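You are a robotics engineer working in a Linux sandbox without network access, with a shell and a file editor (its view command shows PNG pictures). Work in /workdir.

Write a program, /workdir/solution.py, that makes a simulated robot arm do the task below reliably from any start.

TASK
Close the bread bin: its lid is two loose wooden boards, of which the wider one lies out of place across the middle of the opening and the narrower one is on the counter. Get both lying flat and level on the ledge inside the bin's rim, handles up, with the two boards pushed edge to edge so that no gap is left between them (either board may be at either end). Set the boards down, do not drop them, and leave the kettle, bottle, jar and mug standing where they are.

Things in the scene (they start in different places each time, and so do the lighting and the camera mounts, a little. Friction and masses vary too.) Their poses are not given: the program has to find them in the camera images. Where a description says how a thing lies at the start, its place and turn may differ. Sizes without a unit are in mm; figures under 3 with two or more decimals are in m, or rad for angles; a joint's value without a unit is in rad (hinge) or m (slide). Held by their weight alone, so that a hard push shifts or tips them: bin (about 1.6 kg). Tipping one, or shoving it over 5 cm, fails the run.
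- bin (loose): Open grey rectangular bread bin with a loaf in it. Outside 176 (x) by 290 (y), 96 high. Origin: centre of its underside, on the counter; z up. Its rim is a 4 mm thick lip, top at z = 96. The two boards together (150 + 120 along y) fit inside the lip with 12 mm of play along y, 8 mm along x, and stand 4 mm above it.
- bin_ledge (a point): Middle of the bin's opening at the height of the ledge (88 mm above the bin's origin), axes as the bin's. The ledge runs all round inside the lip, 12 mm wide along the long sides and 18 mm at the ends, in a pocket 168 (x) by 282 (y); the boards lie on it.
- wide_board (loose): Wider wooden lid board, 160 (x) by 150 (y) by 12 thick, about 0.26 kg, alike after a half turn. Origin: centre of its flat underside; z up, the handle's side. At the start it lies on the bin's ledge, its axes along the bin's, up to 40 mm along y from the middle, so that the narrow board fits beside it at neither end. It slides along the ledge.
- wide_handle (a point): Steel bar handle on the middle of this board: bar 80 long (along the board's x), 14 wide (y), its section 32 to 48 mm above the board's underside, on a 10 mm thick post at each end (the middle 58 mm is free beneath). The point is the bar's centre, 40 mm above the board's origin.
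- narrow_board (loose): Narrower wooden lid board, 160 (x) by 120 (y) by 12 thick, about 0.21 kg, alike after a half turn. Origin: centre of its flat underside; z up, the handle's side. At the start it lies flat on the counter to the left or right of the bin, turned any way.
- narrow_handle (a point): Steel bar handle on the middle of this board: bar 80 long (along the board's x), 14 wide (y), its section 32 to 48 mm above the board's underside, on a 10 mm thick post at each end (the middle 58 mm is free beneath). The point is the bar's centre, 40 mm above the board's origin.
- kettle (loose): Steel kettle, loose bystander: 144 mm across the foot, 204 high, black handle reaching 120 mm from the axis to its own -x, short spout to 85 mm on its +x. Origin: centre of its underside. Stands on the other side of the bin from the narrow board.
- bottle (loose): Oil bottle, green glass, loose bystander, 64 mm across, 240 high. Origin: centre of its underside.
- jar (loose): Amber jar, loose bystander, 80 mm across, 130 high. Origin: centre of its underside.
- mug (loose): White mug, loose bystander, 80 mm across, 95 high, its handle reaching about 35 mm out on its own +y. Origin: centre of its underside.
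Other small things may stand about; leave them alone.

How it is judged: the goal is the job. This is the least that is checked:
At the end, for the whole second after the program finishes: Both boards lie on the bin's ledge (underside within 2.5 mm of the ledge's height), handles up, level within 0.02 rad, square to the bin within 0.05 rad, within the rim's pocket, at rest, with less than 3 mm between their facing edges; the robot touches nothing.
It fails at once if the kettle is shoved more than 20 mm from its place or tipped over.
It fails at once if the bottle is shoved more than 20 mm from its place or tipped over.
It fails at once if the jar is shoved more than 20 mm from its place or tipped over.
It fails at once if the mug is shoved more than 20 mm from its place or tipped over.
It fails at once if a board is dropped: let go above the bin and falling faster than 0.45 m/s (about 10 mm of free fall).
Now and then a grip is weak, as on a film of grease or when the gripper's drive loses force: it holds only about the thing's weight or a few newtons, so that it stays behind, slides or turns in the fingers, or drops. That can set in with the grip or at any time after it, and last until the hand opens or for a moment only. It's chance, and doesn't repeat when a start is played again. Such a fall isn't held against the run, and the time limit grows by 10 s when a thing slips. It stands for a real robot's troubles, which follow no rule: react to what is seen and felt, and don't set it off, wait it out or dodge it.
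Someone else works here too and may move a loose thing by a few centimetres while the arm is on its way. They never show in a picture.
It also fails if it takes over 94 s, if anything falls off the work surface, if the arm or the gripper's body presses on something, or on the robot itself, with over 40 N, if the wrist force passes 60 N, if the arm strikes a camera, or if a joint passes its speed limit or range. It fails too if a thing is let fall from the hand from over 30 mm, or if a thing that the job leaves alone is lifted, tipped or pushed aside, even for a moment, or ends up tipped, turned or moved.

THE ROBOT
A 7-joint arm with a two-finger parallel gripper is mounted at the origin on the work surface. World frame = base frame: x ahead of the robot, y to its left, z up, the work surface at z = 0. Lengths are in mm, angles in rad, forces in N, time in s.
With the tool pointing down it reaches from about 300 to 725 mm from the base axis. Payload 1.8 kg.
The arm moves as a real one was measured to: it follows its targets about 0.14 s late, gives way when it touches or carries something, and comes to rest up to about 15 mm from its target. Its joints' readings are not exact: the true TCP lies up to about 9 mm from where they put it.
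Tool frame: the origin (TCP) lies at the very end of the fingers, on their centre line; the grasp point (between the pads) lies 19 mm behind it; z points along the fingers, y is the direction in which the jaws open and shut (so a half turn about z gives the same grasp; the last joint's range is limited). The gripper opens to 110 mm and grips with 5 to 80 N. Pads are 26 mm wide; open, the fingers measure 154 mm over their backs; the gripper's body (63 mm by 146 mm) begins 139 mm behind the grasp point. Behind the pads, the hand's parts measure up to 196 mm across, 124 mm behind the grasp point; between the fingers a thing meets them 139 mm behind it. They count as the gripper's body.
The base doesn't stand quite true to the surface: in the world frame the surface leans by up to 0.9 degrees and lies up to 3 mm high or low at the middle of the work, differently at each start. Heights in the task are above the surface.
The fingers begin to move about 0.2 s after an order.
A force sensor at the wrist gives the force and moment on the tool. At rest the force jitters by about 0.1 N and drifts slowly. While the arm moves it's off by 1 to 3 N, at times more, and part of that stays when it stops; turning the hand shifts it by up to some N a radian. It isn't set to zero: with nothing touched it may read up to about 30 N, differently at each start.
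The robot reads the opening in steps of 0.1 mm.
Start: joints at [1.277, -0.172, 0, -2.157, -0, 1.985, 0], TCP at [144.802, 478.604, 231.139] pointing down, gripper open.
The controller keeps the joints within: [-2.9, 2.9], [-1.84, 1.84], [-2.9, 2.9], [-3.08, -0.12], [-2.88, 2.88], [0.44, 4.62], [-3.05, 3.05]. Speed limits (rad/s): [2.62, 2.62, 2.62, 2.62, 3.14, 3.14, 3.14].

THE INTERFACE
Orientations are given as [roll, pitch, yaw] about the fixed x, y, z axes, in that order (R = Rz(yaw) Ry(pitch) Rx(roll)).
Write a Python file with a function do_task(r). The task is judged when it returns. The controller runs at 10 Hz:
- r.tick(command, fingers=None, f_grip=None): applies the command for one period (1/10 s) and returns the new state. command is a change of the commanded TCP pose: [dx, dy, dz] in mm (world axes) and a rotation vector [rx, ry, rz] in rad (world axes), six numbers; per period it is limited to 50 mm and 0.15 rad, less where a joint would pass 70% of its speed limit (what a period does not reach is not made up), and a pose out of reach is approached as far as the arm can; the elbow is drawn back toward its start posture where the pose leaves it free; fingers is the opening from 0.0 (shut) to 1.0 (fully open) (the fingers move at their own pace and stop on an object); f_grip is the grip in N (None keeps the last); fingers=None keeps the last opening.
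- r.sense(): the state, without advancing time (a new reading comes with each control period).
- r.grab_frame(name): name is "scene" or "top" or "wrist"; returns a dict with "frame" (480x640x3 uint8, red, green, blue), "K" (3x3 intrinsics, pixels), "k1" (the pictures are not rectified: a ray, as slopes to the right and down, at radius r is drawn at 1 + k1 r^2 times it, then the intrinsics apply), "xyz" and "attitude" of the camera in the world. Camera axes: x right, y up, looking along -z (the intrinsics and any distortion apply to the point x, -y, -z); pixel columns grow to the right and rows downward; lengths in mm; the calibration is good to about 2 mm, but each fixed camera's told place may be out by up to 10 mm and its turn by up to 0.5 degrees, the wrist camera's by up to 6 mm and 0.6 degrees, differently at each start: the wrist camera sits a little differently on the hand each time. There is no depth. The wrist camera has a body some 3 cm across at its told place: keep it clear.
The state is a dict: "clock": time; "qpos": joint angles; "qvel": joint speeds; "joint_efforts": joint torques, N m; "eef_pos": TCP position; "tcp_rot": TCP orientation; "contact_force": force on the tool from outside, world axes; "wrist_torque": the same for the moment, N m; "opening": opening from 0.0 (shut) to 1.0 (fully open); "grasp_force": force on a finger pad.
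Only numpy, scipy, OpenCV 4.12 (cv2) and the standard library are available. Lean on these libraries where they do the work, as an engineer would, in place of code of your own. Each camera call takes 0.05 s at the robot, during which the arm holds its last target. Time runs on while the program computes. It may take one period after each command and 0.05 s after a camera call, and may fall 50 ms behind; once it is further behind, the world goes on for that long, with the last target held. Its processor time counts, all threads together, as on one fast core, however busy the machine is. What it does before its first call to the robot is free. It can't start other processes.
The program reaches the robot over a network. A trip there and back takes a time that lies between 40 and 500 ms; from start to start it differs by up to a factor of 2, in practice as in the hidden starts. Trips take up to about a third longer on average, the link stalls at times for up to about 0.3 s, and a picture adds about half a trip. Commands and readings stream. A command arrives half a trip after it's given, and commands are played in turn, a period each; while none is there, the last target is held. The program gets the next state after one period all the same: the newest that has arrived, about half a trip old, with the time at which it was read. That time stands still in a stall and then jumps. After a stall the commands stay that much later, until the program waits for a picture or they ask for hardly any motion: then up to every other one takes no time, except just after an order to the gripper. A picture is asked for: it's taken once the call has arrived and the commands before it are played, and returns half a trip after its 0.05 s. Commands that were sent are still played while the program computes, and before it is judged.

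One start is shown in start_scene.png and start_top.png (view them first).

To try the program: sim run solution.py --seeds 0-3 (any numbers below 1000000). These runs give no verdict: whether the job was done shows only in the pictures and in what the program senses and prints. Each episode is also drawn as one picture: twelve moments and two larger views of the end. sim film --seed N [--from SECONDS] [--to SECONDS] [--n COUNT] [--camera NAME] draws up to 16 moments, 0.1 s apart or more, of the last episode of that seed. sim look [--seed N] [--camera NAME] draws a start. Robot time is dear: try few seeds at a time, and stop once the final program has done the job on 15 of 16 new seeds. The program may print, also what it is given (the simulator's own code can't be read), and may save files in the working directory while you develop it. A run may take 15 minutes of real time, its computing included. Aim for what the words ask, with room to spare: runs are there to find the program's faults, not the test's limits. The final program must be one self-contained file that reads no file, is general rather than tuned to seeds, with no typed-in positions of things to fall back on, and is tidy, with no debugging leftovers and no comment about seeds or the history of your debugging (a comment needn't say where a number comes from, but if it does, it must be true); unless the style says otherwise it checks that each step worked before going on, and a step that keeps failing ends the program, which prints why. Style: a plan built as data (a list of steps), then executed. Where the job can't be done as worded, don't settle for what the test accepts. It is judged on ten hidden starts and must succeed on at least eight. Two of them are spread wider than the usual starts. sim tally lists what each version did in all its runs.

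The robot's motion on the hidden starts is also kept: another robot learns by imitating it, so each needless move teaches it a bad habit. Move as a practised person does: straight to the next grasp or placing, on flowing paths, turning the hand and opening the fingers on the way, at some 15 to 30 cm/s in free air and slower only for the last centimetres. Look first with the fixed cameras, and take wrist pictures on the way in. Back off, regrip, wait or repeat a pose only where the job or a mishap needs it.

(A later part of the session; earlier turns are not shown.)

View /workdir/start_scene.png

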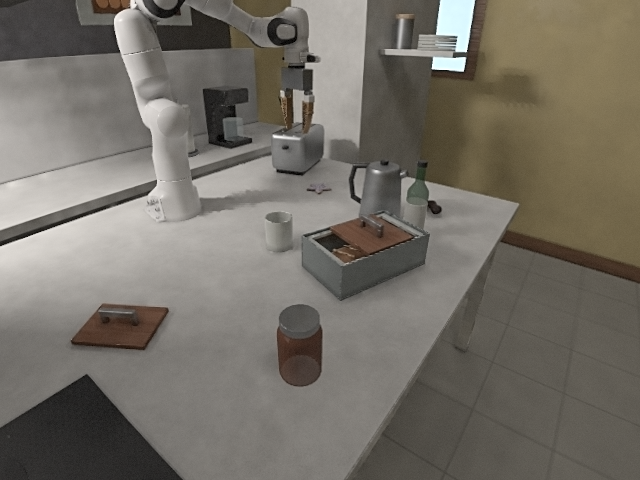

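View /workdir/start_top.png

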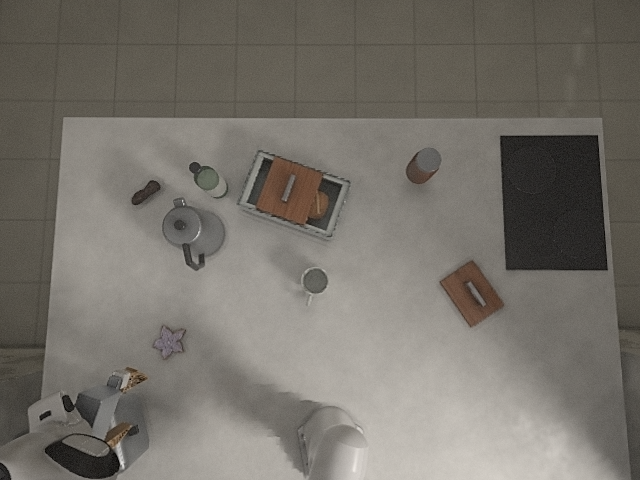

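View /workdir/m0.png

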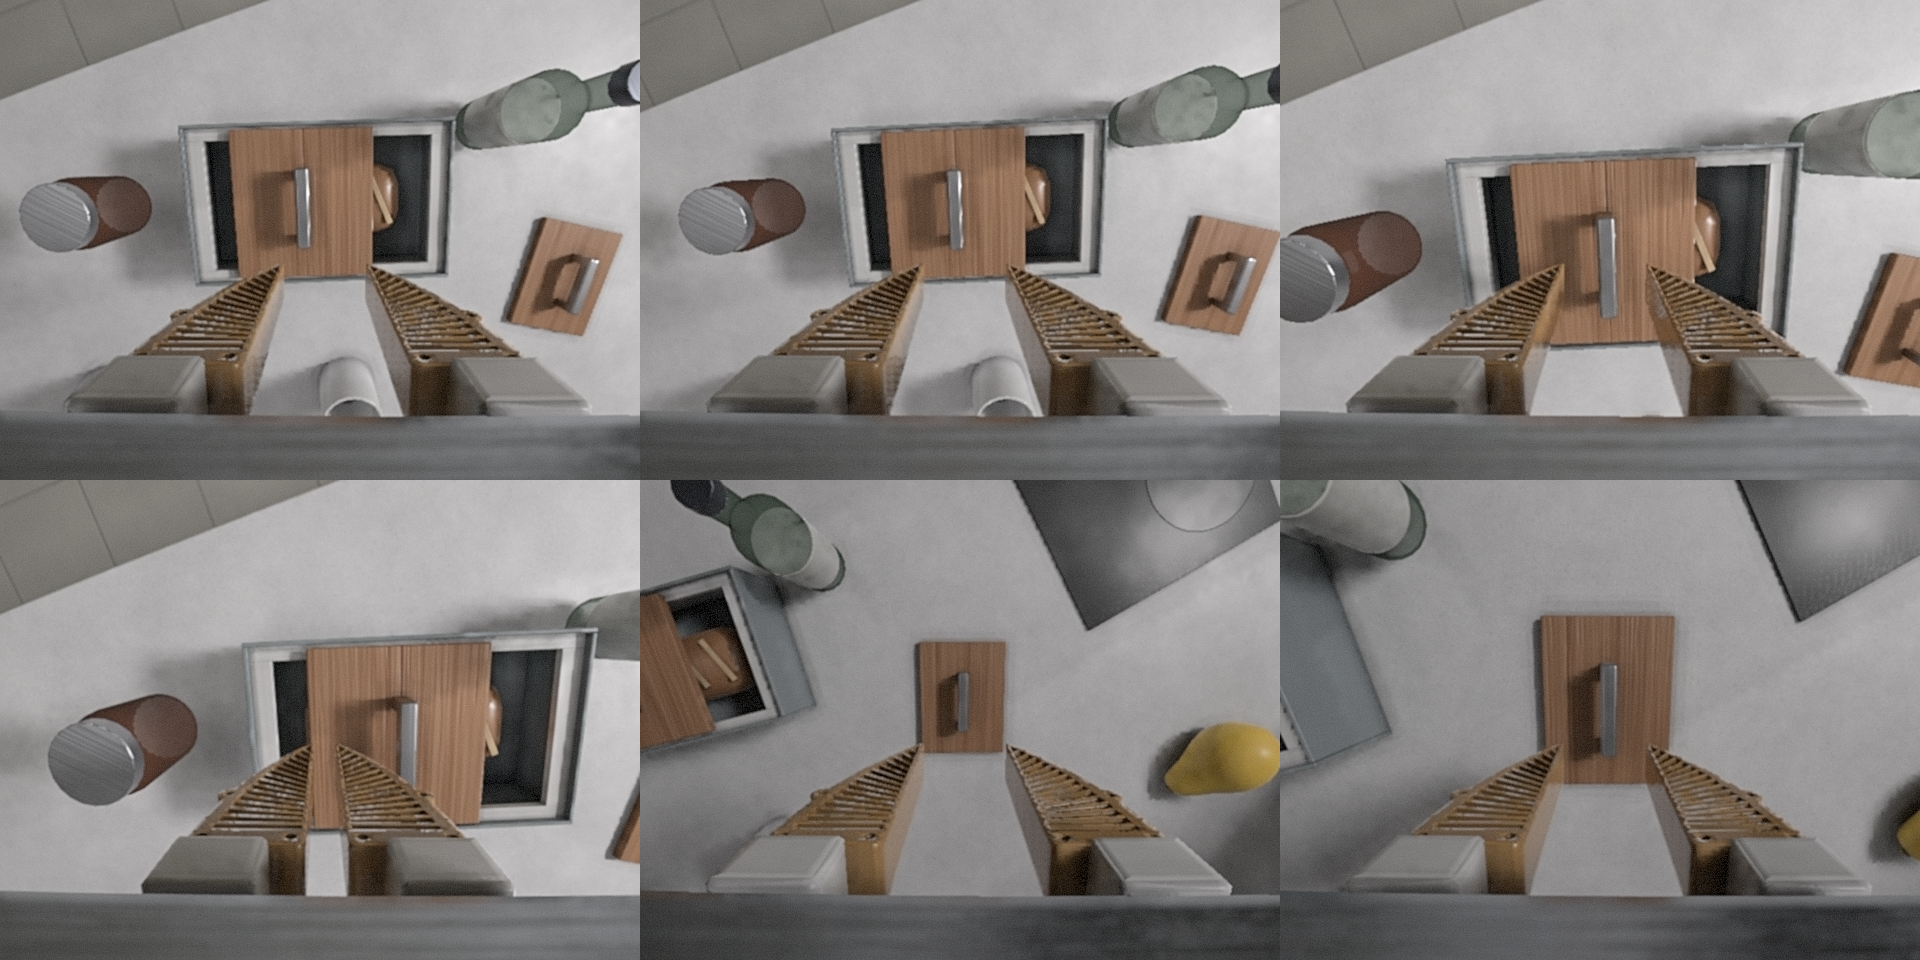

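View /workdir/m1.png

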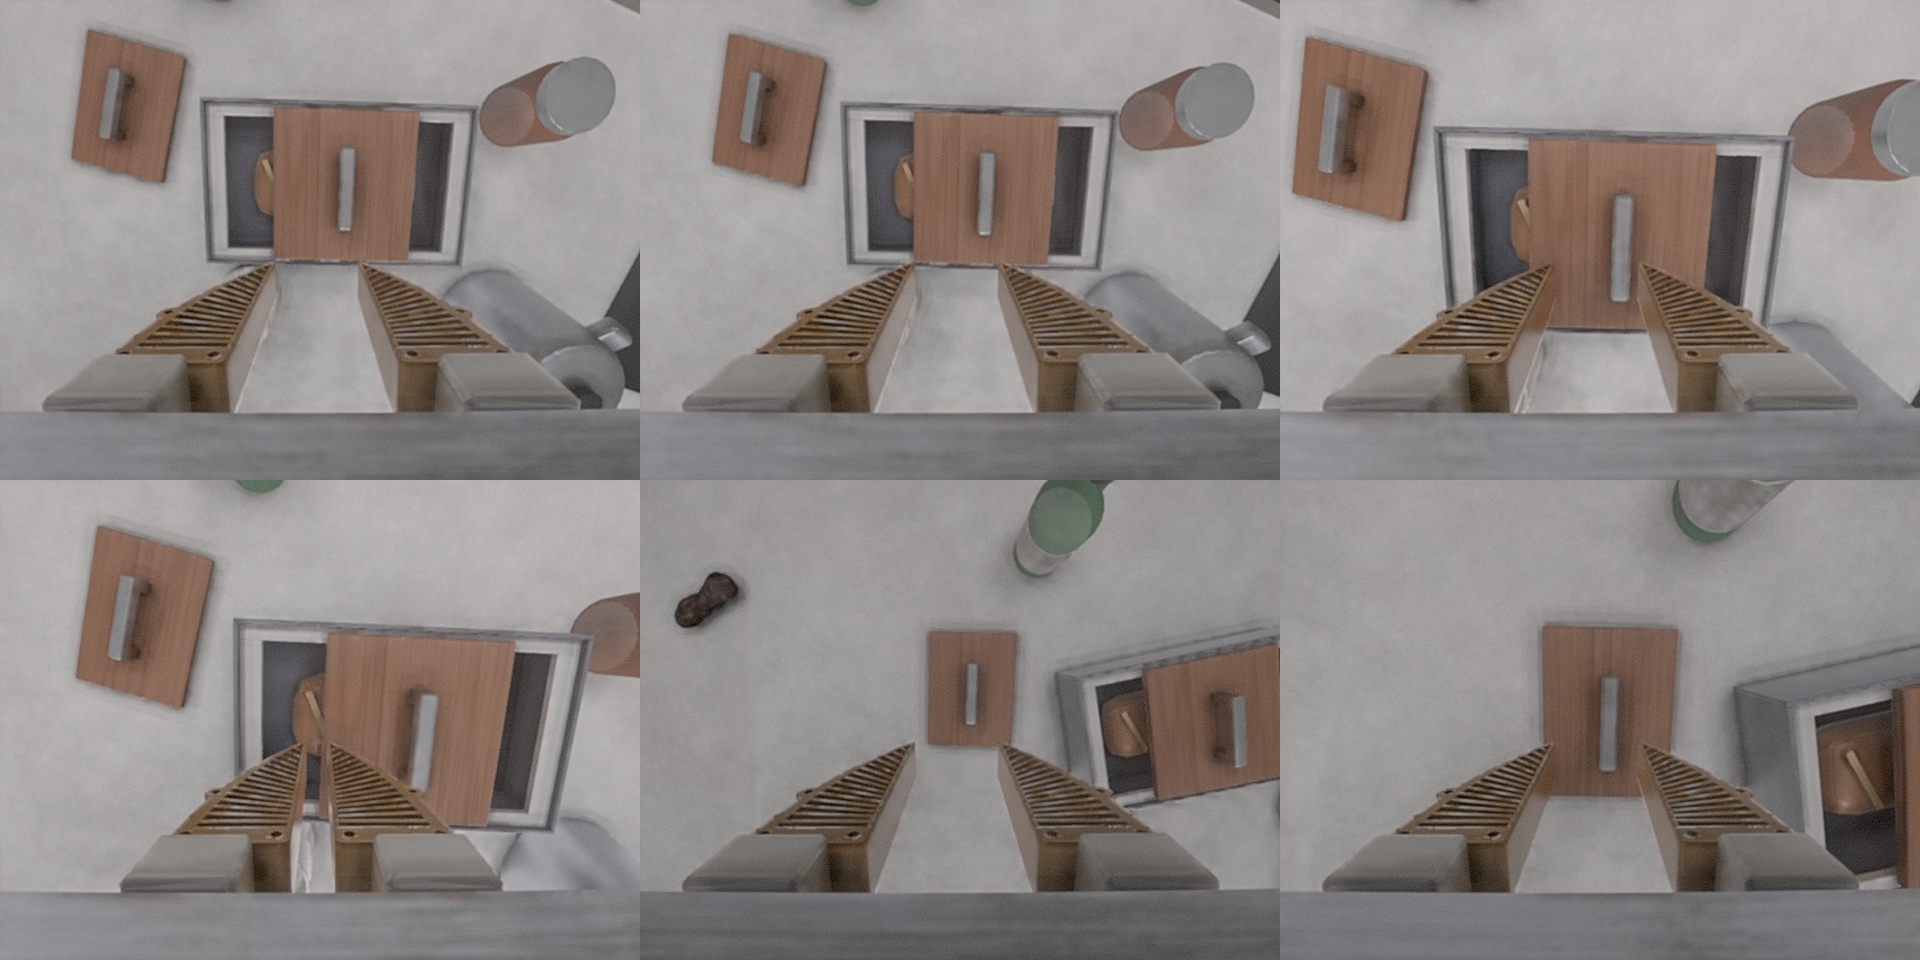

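```bash
cd /workdir; cat > kin.py <<'E'
import numpy as np
from scipy.spatial.transform import Rotation as Rot
DH=[(0,333,0),(0,0,-1),(0,316,1),(82.5,0,1),(-82.5,384,-1),(0,0,1),(88,0,1)]
def chain(q):
    T=np.eye(4);o=[]
    for (a,d,k),t in zip(DH,q):
        al=k*np.pi/2;c,s=np.cos(t),np.sin(t);ca,sa=np.cos(al),np.sin(al)
        T=T@np.array([[c,-s,0,a],[s*ca,c*ca,-sa,-sa*d],[s*sa,c*sa,ca,ca*d],[0,0,0,1]]);o.append(T)
    return o
def jac(q,p):
    return np.array([np.r_[np.cross(T[:3,2],p-T[:3,3]),T[:3,2]] for T in chain(q)]).T
E
python3 -c "
from kin import *
import pickle,glob,cv2
np.set_printoptions(precision=1,suppress=True,linewidth=200)
img=np.full((7*170,1800,3),255,np.uint8)
for k,f in enumerate(sorted(glob.glob('data/e_*'))):
    L,F,W,N=pickle.load(open(f,'rb'))
    for i in (0,60,200):
        s=L[i][1];T=chain(s['qpos'])[-1];print(np.linalg.inv(T)@np.r_[s['eef_pos'],1],(Rot.from_matrix(T[:3,:3]).inv()*Rot.from_euler('xyz',s['tcp_rot'])).as_rotvec()*1000)
    E=[];Q=[]
    for i in range(4,len(L)):
        s=L[i][1];c=.3*L[i-3][0]+.7*L[i-4][0]
        e=np.r_[c[:3]-s['eef_pos'],(Rot.from_euler('xyz',[np.pi,0,c[3]])*Rot.from_euler('xyz',s['tcp_rot']).inv()).as_rotvec()]
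        J=jac(s['qpos'],s['eef_pos']);E.append(np.linalg.pinv(J)@e*1000);Q.append(s['qpos'])
    E=np.array(E);V=np.gradient(np.array(Q),axis=0)*1000
    for j in range(7):
        y0=j*170+85;x=k*900+np.arange(len(E))*4.2
        for d in(-20,-10,0,10,20):cv2.line(img,(0,y0+d*3),(1800,y0+d*3),(200,200,200) if d else (0,0,0))
        cv2.polylines(img,[np.c_[x,y0-np.clip(E[:,j],-27,27)*3].astype(np.int32)],0,(0,0,255),2)
        cv2.polylines(img,[np.c_[x,y0-np.tanh(V[:,j]/2)*50].astype(np.int32)],0,(255,0,0),1)
cv2.imwrite('m.png',img)
"
```

View /workdir/m.png

```text
[ -0.   -0.  348.3   1. ] [ 0.  0. -0.]
[  0.   -0.  348.3   1. ] [ 0. -0.  0.]
[  0.   -0.  348.3   1. ] [ 0. -0.  0.]
[  0.   -0.  348.3   1. ] [ 0.  0. -0.]
[  0.   -0.  348.3   1. ] [0. 0. 0.]
[ -0.   -0.  348.3   1. ] [ 0. -0.  0.]
```

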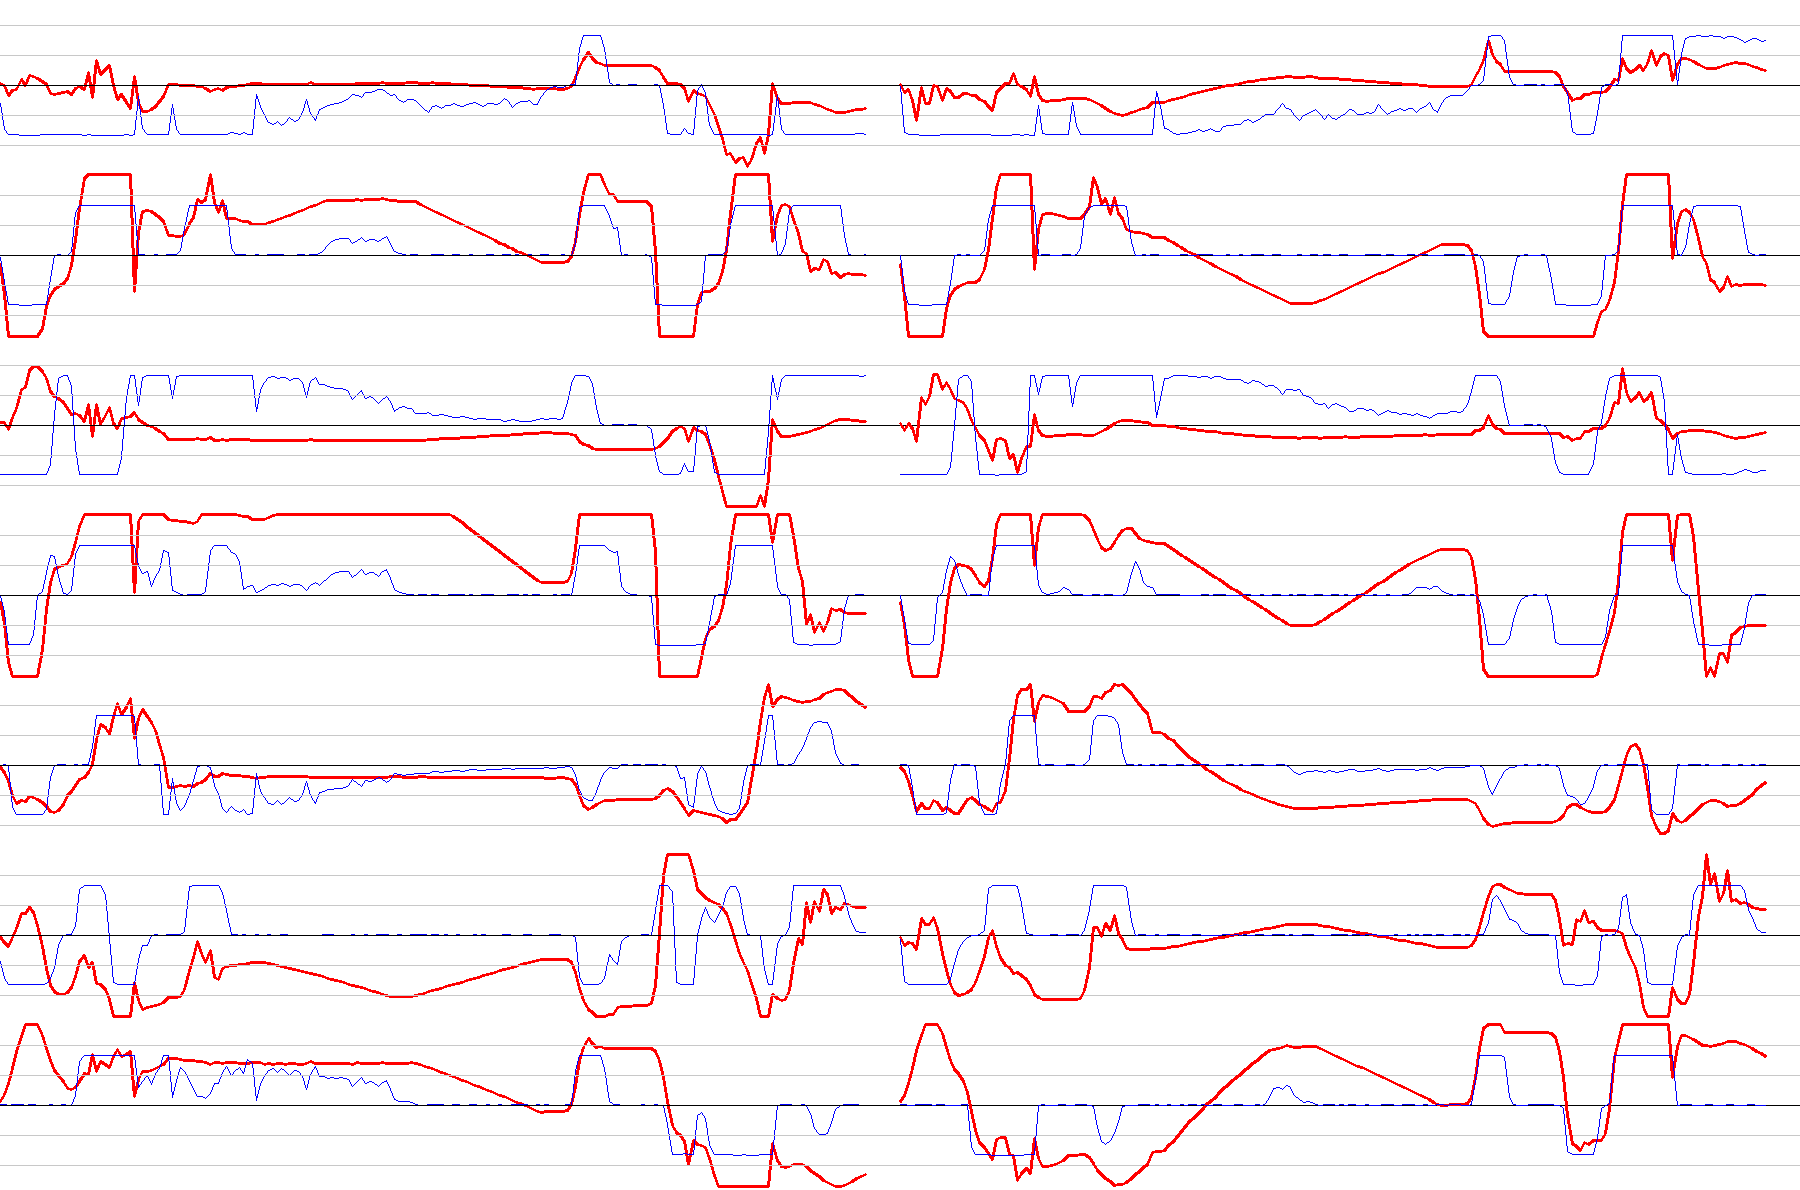

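```bash
cd /workdir; cat > idn.py <<'E'
from kin import *
import pickle,glob,cv2
from scipy.optimize import least_squares
np.set_printoptions(precision=2,suppress=True,linewidth=200)
img=np.full((7*170,1800,3),255,np.uint8)
S=np.array([1e-3]*3+[1]*3)[:,None]
for k,f in enumerate(sorted(glob.glob('data/e_*'))):
    L,F,W,N=pickle.load(open(f,'rb'))
    E=[];Q=[];TT=[];JE=[]
    for i in range(4,len(L)):
        s=L[i][1];c=.3*L[i-3][0]+.7*L[i-4][0]
        e=np.r_[c[:3]-s['eef_pos'],(Rot.from_euler('xyz',[np.pi,0,c[3]])*Rot.from_euler('xyz',s['tcp_rot']).inv()).as_rotvec()]
        eq=np.linalg.pinv(jac(s['qpos'],s['eef_pos']))@e
        J=jac(s['qpos'],s['eef_pos']+[0,0,241])*S
        K=np.diag([40,30,50,25,35,25,10])+J.T@np.diag([750,750,750,15,15,15])@J
        TT.append(K@eq);Q.append(s['qpos']);E.append(eq);JE.append(s['joint_efforts'])
    E=np.array(TT);V=np.gradient(np.array(Q),axis=0)*1000;JE=np.array(JE)
    for j in range(7):
        y0=j*170+85;x=k*900+np.arange(len(E))*4.2
        for d in(-20,-10,0,10,20):cv2.line(img,(0,y0+d*3),(1800,y0+d*3),(200,200,200) if d else (0,0,0))
        cv2.polylines(img,[np.c_[x,y0-np.clip(E[:,j]*(30 if j<4 else 60),-80,80)].astype(np.int32)],0,(0,0,255),2)
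        cv2.polylines(img,[np.c_[x,y0-np.clip((JE[:,j]-JE[100,j]+E[100,j])*(30 if j<4 else 60),-80,80)].astype(np.int32)],0,(0,160,0),1)
        cv2.polylines(img,[np.c_[x,y0-np.tanh(V[:,j]/2)*50].astype(np.int32)],0,(255,0,0),1)
cv2.imwrite('m.png',img)
E
python3 idn.py
```

View /workdir/m.png

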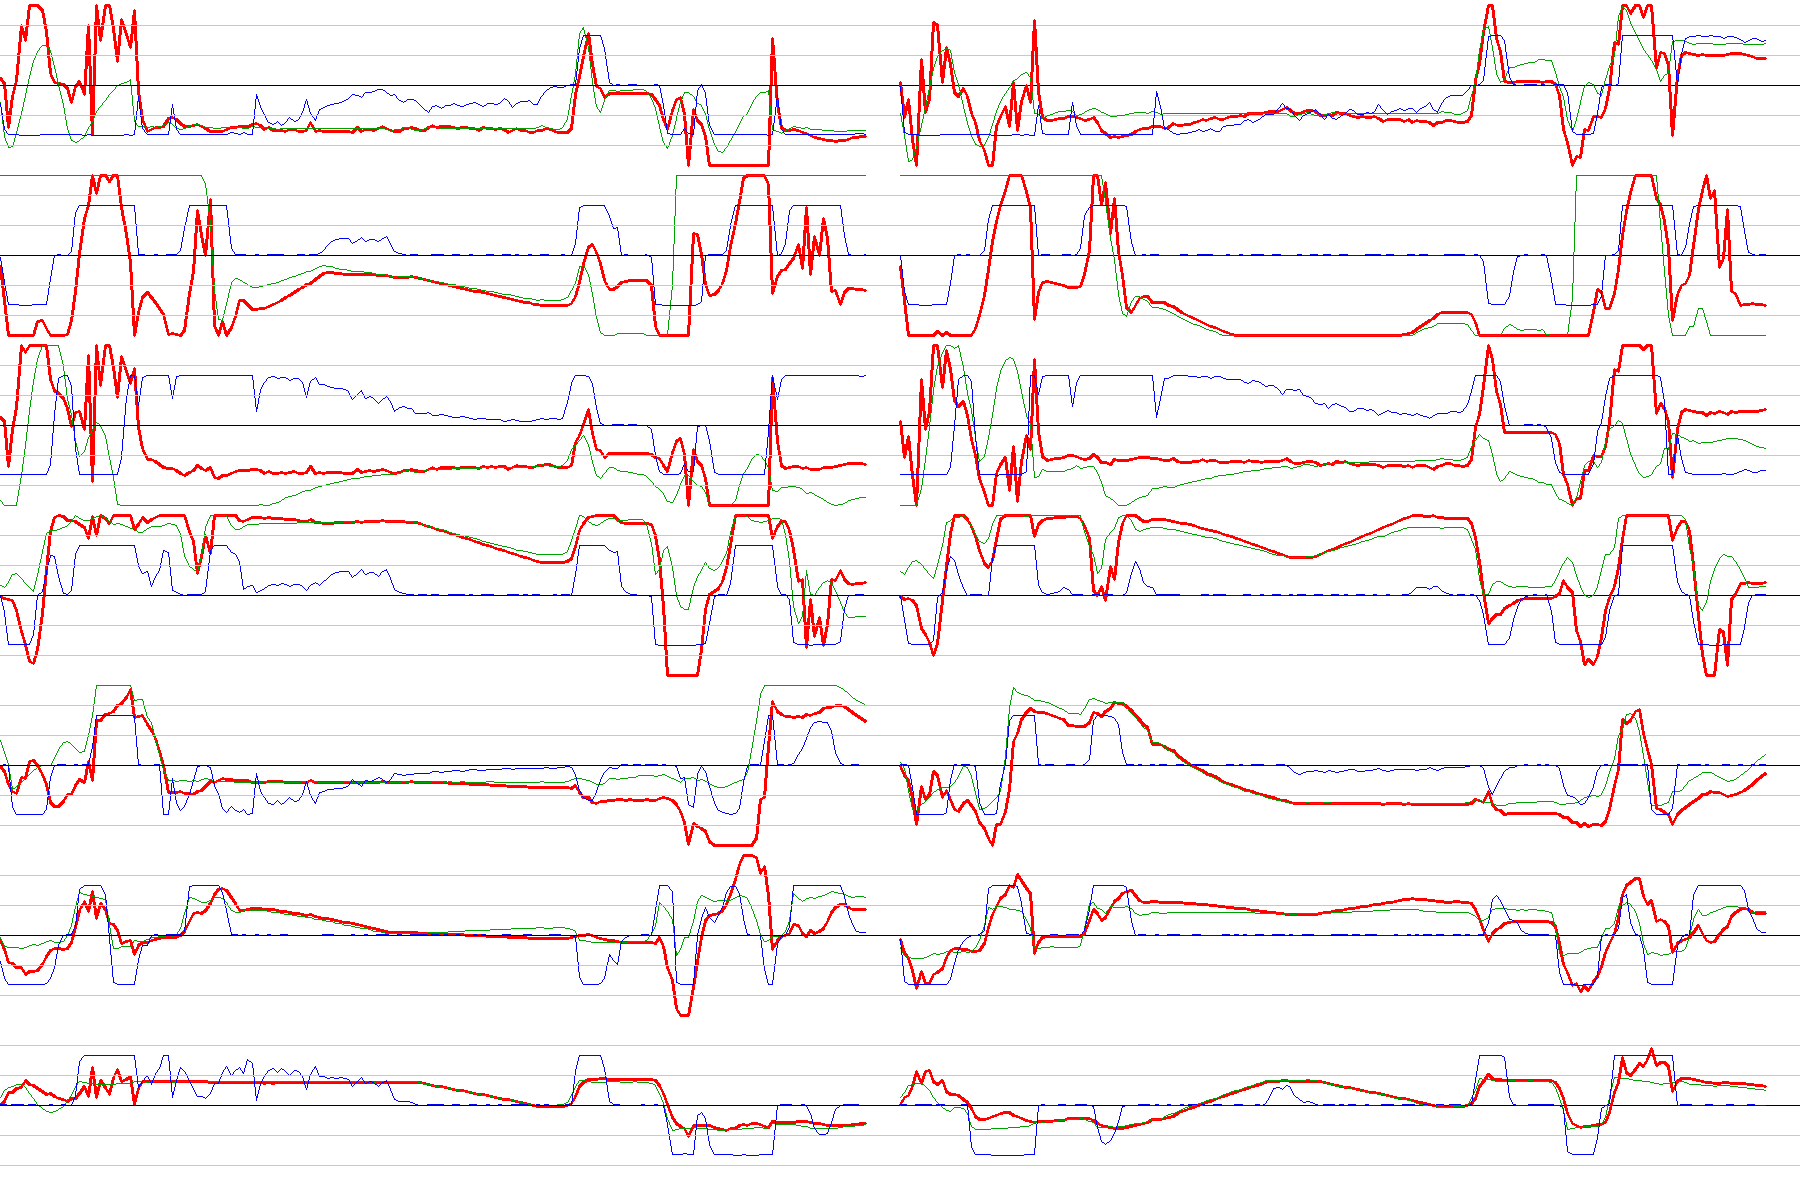

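```bash
cd /workdir; cat > arm.py <<'E'
# ---------------------------------------------------------------- poses (4x4, mm)

def pose(xyz=(0, 0, 0), rotvec=(0, 0, 0)):
    T = np.eye(4)
    T[:3, :3] = Rotation.from_rotvec(rotvec).as_matrix()
    T[:3, 3] = xyz
    return T


def pose_rpy(xyz, rpy):
    return pose(xyz, Rotation.from_euler("xyz", rpy).as_rotvec())


def upright(x, y, z, yaw):
    return pose((x, y, z), (0, 0, yaw))


def yaw_of(T):
    return np.arctan2(T[1, 0], T[0, 0])


def tilt_of(T):
    return np.arccos(min(1.0, T[2, 2]))


def place_points(T, points):
    return points @ T[:3, :3].T + T[:3, 3]


def twist(A, B):
    """Shift and rotation vector, in world axes, that take pose A to pose B."""
    turn = Rotation.from_matrix(B[:3, :3] @ A[:3, :3].T)
    return np.r_[B[:3, 3] - A[:3, 3], turn.as_rotvec()]


def moved(T, step):
    """Pose T after a shift and rotation vector in world axes."""
    M = pose(T[:3, 3] + step[:3], step[3:])
    M[:3, :3] = M[:3, :3] @ T[:3, :3]
    return M


def raised(T, height):
    return pose((0, 0, height)) @ T


def facing(T, yaw):
    """The half turn of a symmetric thing whose x axis is nearest to the given yaw."""
    return T if np.cos(yaw_of(T) - yaw) >= 0 else T @ upright(0, 0, 0, np.pi)


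# ---------------------------------------------------------------- arm

def jacobian(q, point):
    """Jacobian (m, rad) of a point (mm) carried by the hand."""
    T, columns = np.eye(4), []
    for (a, d, alpha), angle in zip(LINKS, q):
        T = T @ pose((a, 0, 0), (alpha, 0, 0)) @ upright(0, 0, d, angle)
        columns.append(np.r_[np.cross(T[:3, 2], point - T[:3, 3]) / 1000, T[:3, 2]])
    return np.array(columns).T


def rounded(points, radius):
    """A polyline with its corners rounded off, as closely spaced points."""
    points = np.asarray(points, float)
    t = np.linspace(0, 1, 16)[:, None]
    out = [points[:1]]
    for i in range(1, len(points) - 1):
        corner, ends = points[i], []
        for j in (i - 1, i + 1):
            leg = points[j] - corner
            share = 1.0 if j in (0, len(points) - 1) else 0.5
            ends.append(corner + leg * min(share, radius / (np.linalg.norm(leg) + 1e-6)))
        out.append((1 - t) ** 2 * ends[0] + 2 * t * (1 - t) * corner + t ** 2 * ends[1])
    line = np.vstack(out + [points[-1:]])
    s = arc_length(line)
    return resample(np.linspace(0, s[-1], 80), s, line)


def arc_length(line):
    return np.r_[0, np.cumsum(np.linalg.norm(np.diff(line, axis=0), axis=1) + 1e-6)]


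def resample(at, knots, rows):
    return np.column_stack([np.interp(at, knots, column) for column in rows.T])


class Arm:
    """Makes the measured tool pose follow a reference, despite lag, sag and joint friction."""

    def __init__(self, robot):
        self.robot = robot
        self.state = robot.sense()
        self.ref = self.sent = self.aim = self.tool
        self.trail = deque([self.ref] * LAG_TICKS, maxlen=LAG_TICKS)
        self.forces = deque([self.state["contact_force"]], maxlen=4)
        self.trim = np.zeros(6)
        self.friction_side = np.zeros(7)
        self.fingers = self.grip = None

    @property
    def tool(self):
        return pose_rpy(self.state["eef_pos"], self.state["tcp_rot"])

    @property
    def opening(self):
        return self.state["opening"] * FULL_OPENING

    @property
    def force(self):
        return self.state["contact_force"]

    def mean_force(self):
        return np.mean(self.forces, axis=0)

    def set_fingers(self, opening, grip=None):
        self.fingers, self.grip = opening / FULL_OPENING, grip

    def off_track(self):
        """Error to the nearest point of the recent reference: the part that isn't lag."""
        tool = self.tool
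        errors = np.array([twist(tool, T) for T in self.trail])
        errors = resample(np.linspace(0, LAG_TICKS - 1, 100), np.arange(LAG_TICKS), errors)
        return errors[np.argmin(np.linalg.norm(errors * LEVER, axis=1))]

    def friction_lead(self, step):
        """How far the target must lead the hand to overcome the friction of this motion."""
        q, tool = self.state["qpos"], self.tool
        J = jacobian(q, tool[:3, 3])
        flange = jacobian(q, tool[:3, 3] - TOOL_LENGTH * tool[:3, 2])
        stiffness = np.diag(JOINT_STIFFNESS) + flange.T @ np.diag(FLANGE_STIFFNESS) @ flange
        joint_step = np.linalg.pinv(J) @ (step / TO_MM)
        self.friction_side = np.clip(self.friction_side + joint_step / FRICTION_TURN, -1, 1)
        return J @ np.linalg.solve(stiffness, JOINT_FRICTION * self.friction_side) * TO_MM

    def tick(self, ref, trim=True, yielding=None):
        """One period. No error is trimmed out along the direction `yielding`."""
        speed = np.linalg.norm(twist(self.trail[0], self.ref) * LEVER) / (LAG_TICKS * PERIOD)
        if trim:
            error = self.off_track()
            if yielding is not None:
                error[:3] -= yielding * (yielding @ error[:3])
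            gain = TRIM_GAIN / (1 + (speed / TRIM_SPEED) ** 2)
            self.trim = np.clip(self.trim + gain * error, -TRIM_LIMIT, TRIM_LIMIT)
        aim = moved(ref, self.trim)
        target = moved(aim, self.friction_lead(twist(self.aim, aim)))
        self.state = self.robot.tick(twist(self.sent, target), self.fingers, self.grip)
        self.ref, self.aim, self.sent = ref, aim, target
        self.trail.append(ref)
        self.forces.append(self.force)

    def follow(self, goal, via=(), radius=70, speed=CRUISE, arrive=0, stop=None, **options):
        """Flow through the via points to the goal; True if `stop` ended the move early."""
        start = self.ref
        line = rounded([start[:3, 3], *via, goal[:3, 3]], radius)
        progress = arc_length(line[:, :2] if len(via) else line)
        turn = np.outer(progress / progress[-1], twist(start, goal)[3:])
        steps = np.hstack([line - line[0], turn])
        s = arc_length(steps * LEVER)
        v = np.linalg.norm(twist(self.trail[-2], start) * LEVER) / PERIOD
        done = 0
        while done < s[-1]:
            braking = np.sqrt(arrive ** 2 + 2 * ACCEL * (s[-1] - done) + (ACCEL * PERIOD / 2) ** 2)
            v = min(speed, v + ACCEL * PERIOD, max(braking - ACCEL * PERIOD / 2, 10))
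            done += v * PERIOD
            self.tick(moved(start, resample([done], s, steps)[0]), **options)
            if stop and stop():
                return True
        return False

    def wait(self, until, seconds, **options):
        """Hold the reference until a condition is met; False if it isn't in time."""
        for _ in range(round(seconds / PERIOD)):
            if until():
                return True
            self.tick(self.ref, **options)
        return until()

    def error(self):
        """Shift and turn from the tool to its reference, in the reference's axes."""
        return (twist(self.tool, self.ref).reshape(2, 3) @ self.ref[:3, :3]).ravel()
E
cat > head.py <<'E'
from collections import deque
import numpy as np
from scipy.spatial.transform import Rotation
PERIOD=.1;FULL_OPENING=110;TOOL_LENGTH=241
h=np.pi/2
LINKS=[(0,333,0),(0,0,-h),(0,316,h),(82.5,0,h),(-82.5,384,-h),(0,0,h),(88,0,h)]
JOINT_STIFFNESS=[40,30,50,25,35,25,10];FLANGE_STIFFNESS=[750]*3+[15]*3
JOINT_FRICTION=np.array([.8,1,.5,1,.5,.3,.3]);FRICTION_TURN=.003
LAG_TICKS=6;TRIM_GAIN=.15;TRIM_SPEED=120;TRIM_LIMIT=np.array([20]*3+[.05]*3)
LEVER=np.array([1]*3+[250]*3);TO_MM=np.array([1000]*3+[1]*3)
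CRUISE=260;ACCEL=500
E
cat > sur.py <<'E'
import sys,os
os.environ['OMP_NUM_THREADS']='1';os.environ['OPENBLAS_NUM_THREADS']='1'
exec(open('head.py').read());exec(open('arm.py').read())
import kin
np.set_printoptions(precision=1,suppress=True,linewidth=200)
Q0=np.array([1.277,-.172,0,-2.157,0,1.985,0]);S=1/TO_MM[:,None]**np.array(1.)
def fk(q):return kin.chain(q)[-1]@pose((0,0,348.3))
def JJ(q,p):
    C=np.array(kin.chain(q));z=C[:,:3,2];return np.vstack([np.cross(z,p-C[:,:3,3]).T/1000,z.T])
class Mock:
    def __init__(s,rng):
        s.q=Q0.copy();s.qd=Q0.copy();s.T=fk(Q0);s.f=np.array([1.2,1.3,.8,1.2,.7,.35,.4])*rng.uniform(.75,1.25,7)
        s.b=np.array([0,1.8,0,-1.3,-.2,-.2,0]);s.hist=deque([s.q.copy()]*int(rng.integers(3,5)));s.out=s.q.copy();s.v=np.zeros(7)
    def sense(s):
        T=fk(s.out);return dict(qpos=s.out,eef_pos=T[:3,3],tcp_rot=Rotation.from_matrix(T[:3,:3]).as_euler('xyz'),contact_force=np.zeros(3),opening=1)
    def tick(s,c,a=None,b=None):
        s.T=moved(s.T,c)
        for it in range(3):
            T=fk(s.qd);J=JJ(s.qd,T[:3,3]);P=np.linalg.pinv(J)
            s.qd=s.qd+P@(twist(T,s.T)/TO_MM)
            if it==0:s.qd+=(np.eye(7)-P@J)@(np.array([0,0,-s.qd[2],0,0,0,0])*.06)
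        J=JJ(s.q,kin.chain(s.q)[-1][:3,3]-[0,0,107])
        K=np.diag(JOINT_STIFFNESS)+J.T@np.diag(FLANGE_STIFFNESS)@J
        D=np.diag([4,6,5,5,3,2,1])+J.T@np.diag([37,37,37,2,2,2])@J+K*.025
        for k in range(4):
            t=K@(s.qd-s.q)+s.b
            for it in range(12):
                for j in range(7):
                    x=t[j]-D[j]@s.v+D[j,j]*s.v[j];s.v[j]=np.sign(x)*max(abs(x)-s.f[j],0)/D[j,j]
            s.q=s.q+s.v*.025
        s.hist.append(s.q.copy());s.out=s.hist.popleft();return s.sense()
DOWN=pose(rotvec=(np.pi,0,0))
def trial(seed):
    g=np.random.default_rng(seed);m=Mock(g);a=Arm(m)
    sd=g.choice([-1,1]);N=upright(g.uniform(450,600),sd*g.uniform(230,370),20,g.uniform(-1.5,1.5))@DOWN
    B=upright(g.uniform(550,720),sd*70+g.uniform(-60,60),108,g.uniform(-.4,.4))@DOWN
    a.follow(raised(N,65),[[145,478,275],[*N[:2,3],275]]);a.wait(lambda:0,.3,trim=False)
    N=N@pose([*g.uniform(-8,8,2),0]);a.follow(N,speed=100);n0=[0]
    def ok():n0[0]+=1;return (abs(a.error()[:3])<[4,2,2.5]).all()
    a.wait(ok,3);a.wait(lambda:0,.6,trim=False);m.b=m.b+JJ(m.q,N[:3,3]).T@[0,0,-2,0,0,0]
    H=raised(B@pose((OFF,0,0)),40);a.follow(H,[[*N[:2,3],170],[*H[:2,3],170]]);a.wait(lambda:0,.3,trim=False)
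    B=B@pose([*g.uniform(-2,2,2),0]);a.follow(raised(B,15),speed=60);n=[0]
    def ok():n[0]+=1;return (abs(a.error())<[1.3,2,3,.015,.015,.01]).all()
    a.wait(ok,4);worst=np.zeros(6)
    def st():
        if 2<a.tool[2,3]-B[2,3]<9:worst[:]=np.maximum(worst,abs(a.error()))
    a.follow(raised(B,-5),speed=30,stop=st);a.wait(st,.4)
    return np.r_[n0,n,worst[:2],worst[3:]*1000]
OFF=0
def run(cfg):
    globals().update(cfg);R=np.array([trial(s) for s in range(16)]);return cfg,R.mean(0),R.max(0)
if __name__=='__main__':
    from multiprocessing import Pool
    F=JOINT_FRICTION
    C=[dict(JOINT_FRICTION=F*k,TRIM_GAIN=g,FRICTION_TURN=w,OFF=o) for k,g,w,o in [(0,.15,.003,0),(0,.25,.003,0),(1,.15,.003,0),(1,.15,.001,0),(1,.1,.001,0),(1,.22,.003,0),(.7,.2,.002,0),(1,.15,.002,-15)]]
    for c,a,b in Pool(4).map(run,C):print(c['JOINT_FRICTION'][1],list(c.values())[1:],a,b)
E
time python3 sur.py
```

```text
0.0 [0.15, 0.003, 0] [ 5.4 10.9  1.6  0.9  2.7  2.6  3.5] [ 7.  41.   3.6  2.4  6.7  4.4 10.7]
0.0 [0.25, 0.003, 0] [ 5.2 14.6  3.4  1.2  4.2  6.9  4.4] [ 7.  41.  10.5  2.5 11.1 17.8 10.6]
1.0 [0.15, 0.003, 0] [4.7 5.2 1.2 1.  3.  2.4 4.2] [ 6.  16.   3.7  2.8 10.9  8.2 12.3]
1.0 [0.15, 0.001, 0] [4.8 4.5 1.1 1.  2.2 2.  4. ] [ 6.   8.   3.9  2.   6.1  5.2 10.7]
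1.0 [0.1, 0.001, 0] [4.6 4.6 0.7 0.8 2.7 1.9 2.6] [6.  7.  2.1 2.2 6.2 6.7 6.5]
1.0 [0.22, 0.003, 0] [5.  7.4 1.9 1.5 3.3 2.5 6.1] [ 8.  17.   7.1  3.8  5.1  9.6 12.2]
0.7 [0.2, 0.002, 0] [4.8 8.  2.2 0.9 3.1 2.2 5. ] [ 6.  19.   5.3  2.1  7.4  7.4 12. ]
1.0 [0.15, 0.002, -15] [4.7 6.8 1.1 1.2 2.7 2.6 3.9] [ 6.  22.   2.7  3.6  7.7  5.8  7.6]

real	0m21.485s
user	1m12.156s
sys	0m0.142s
```

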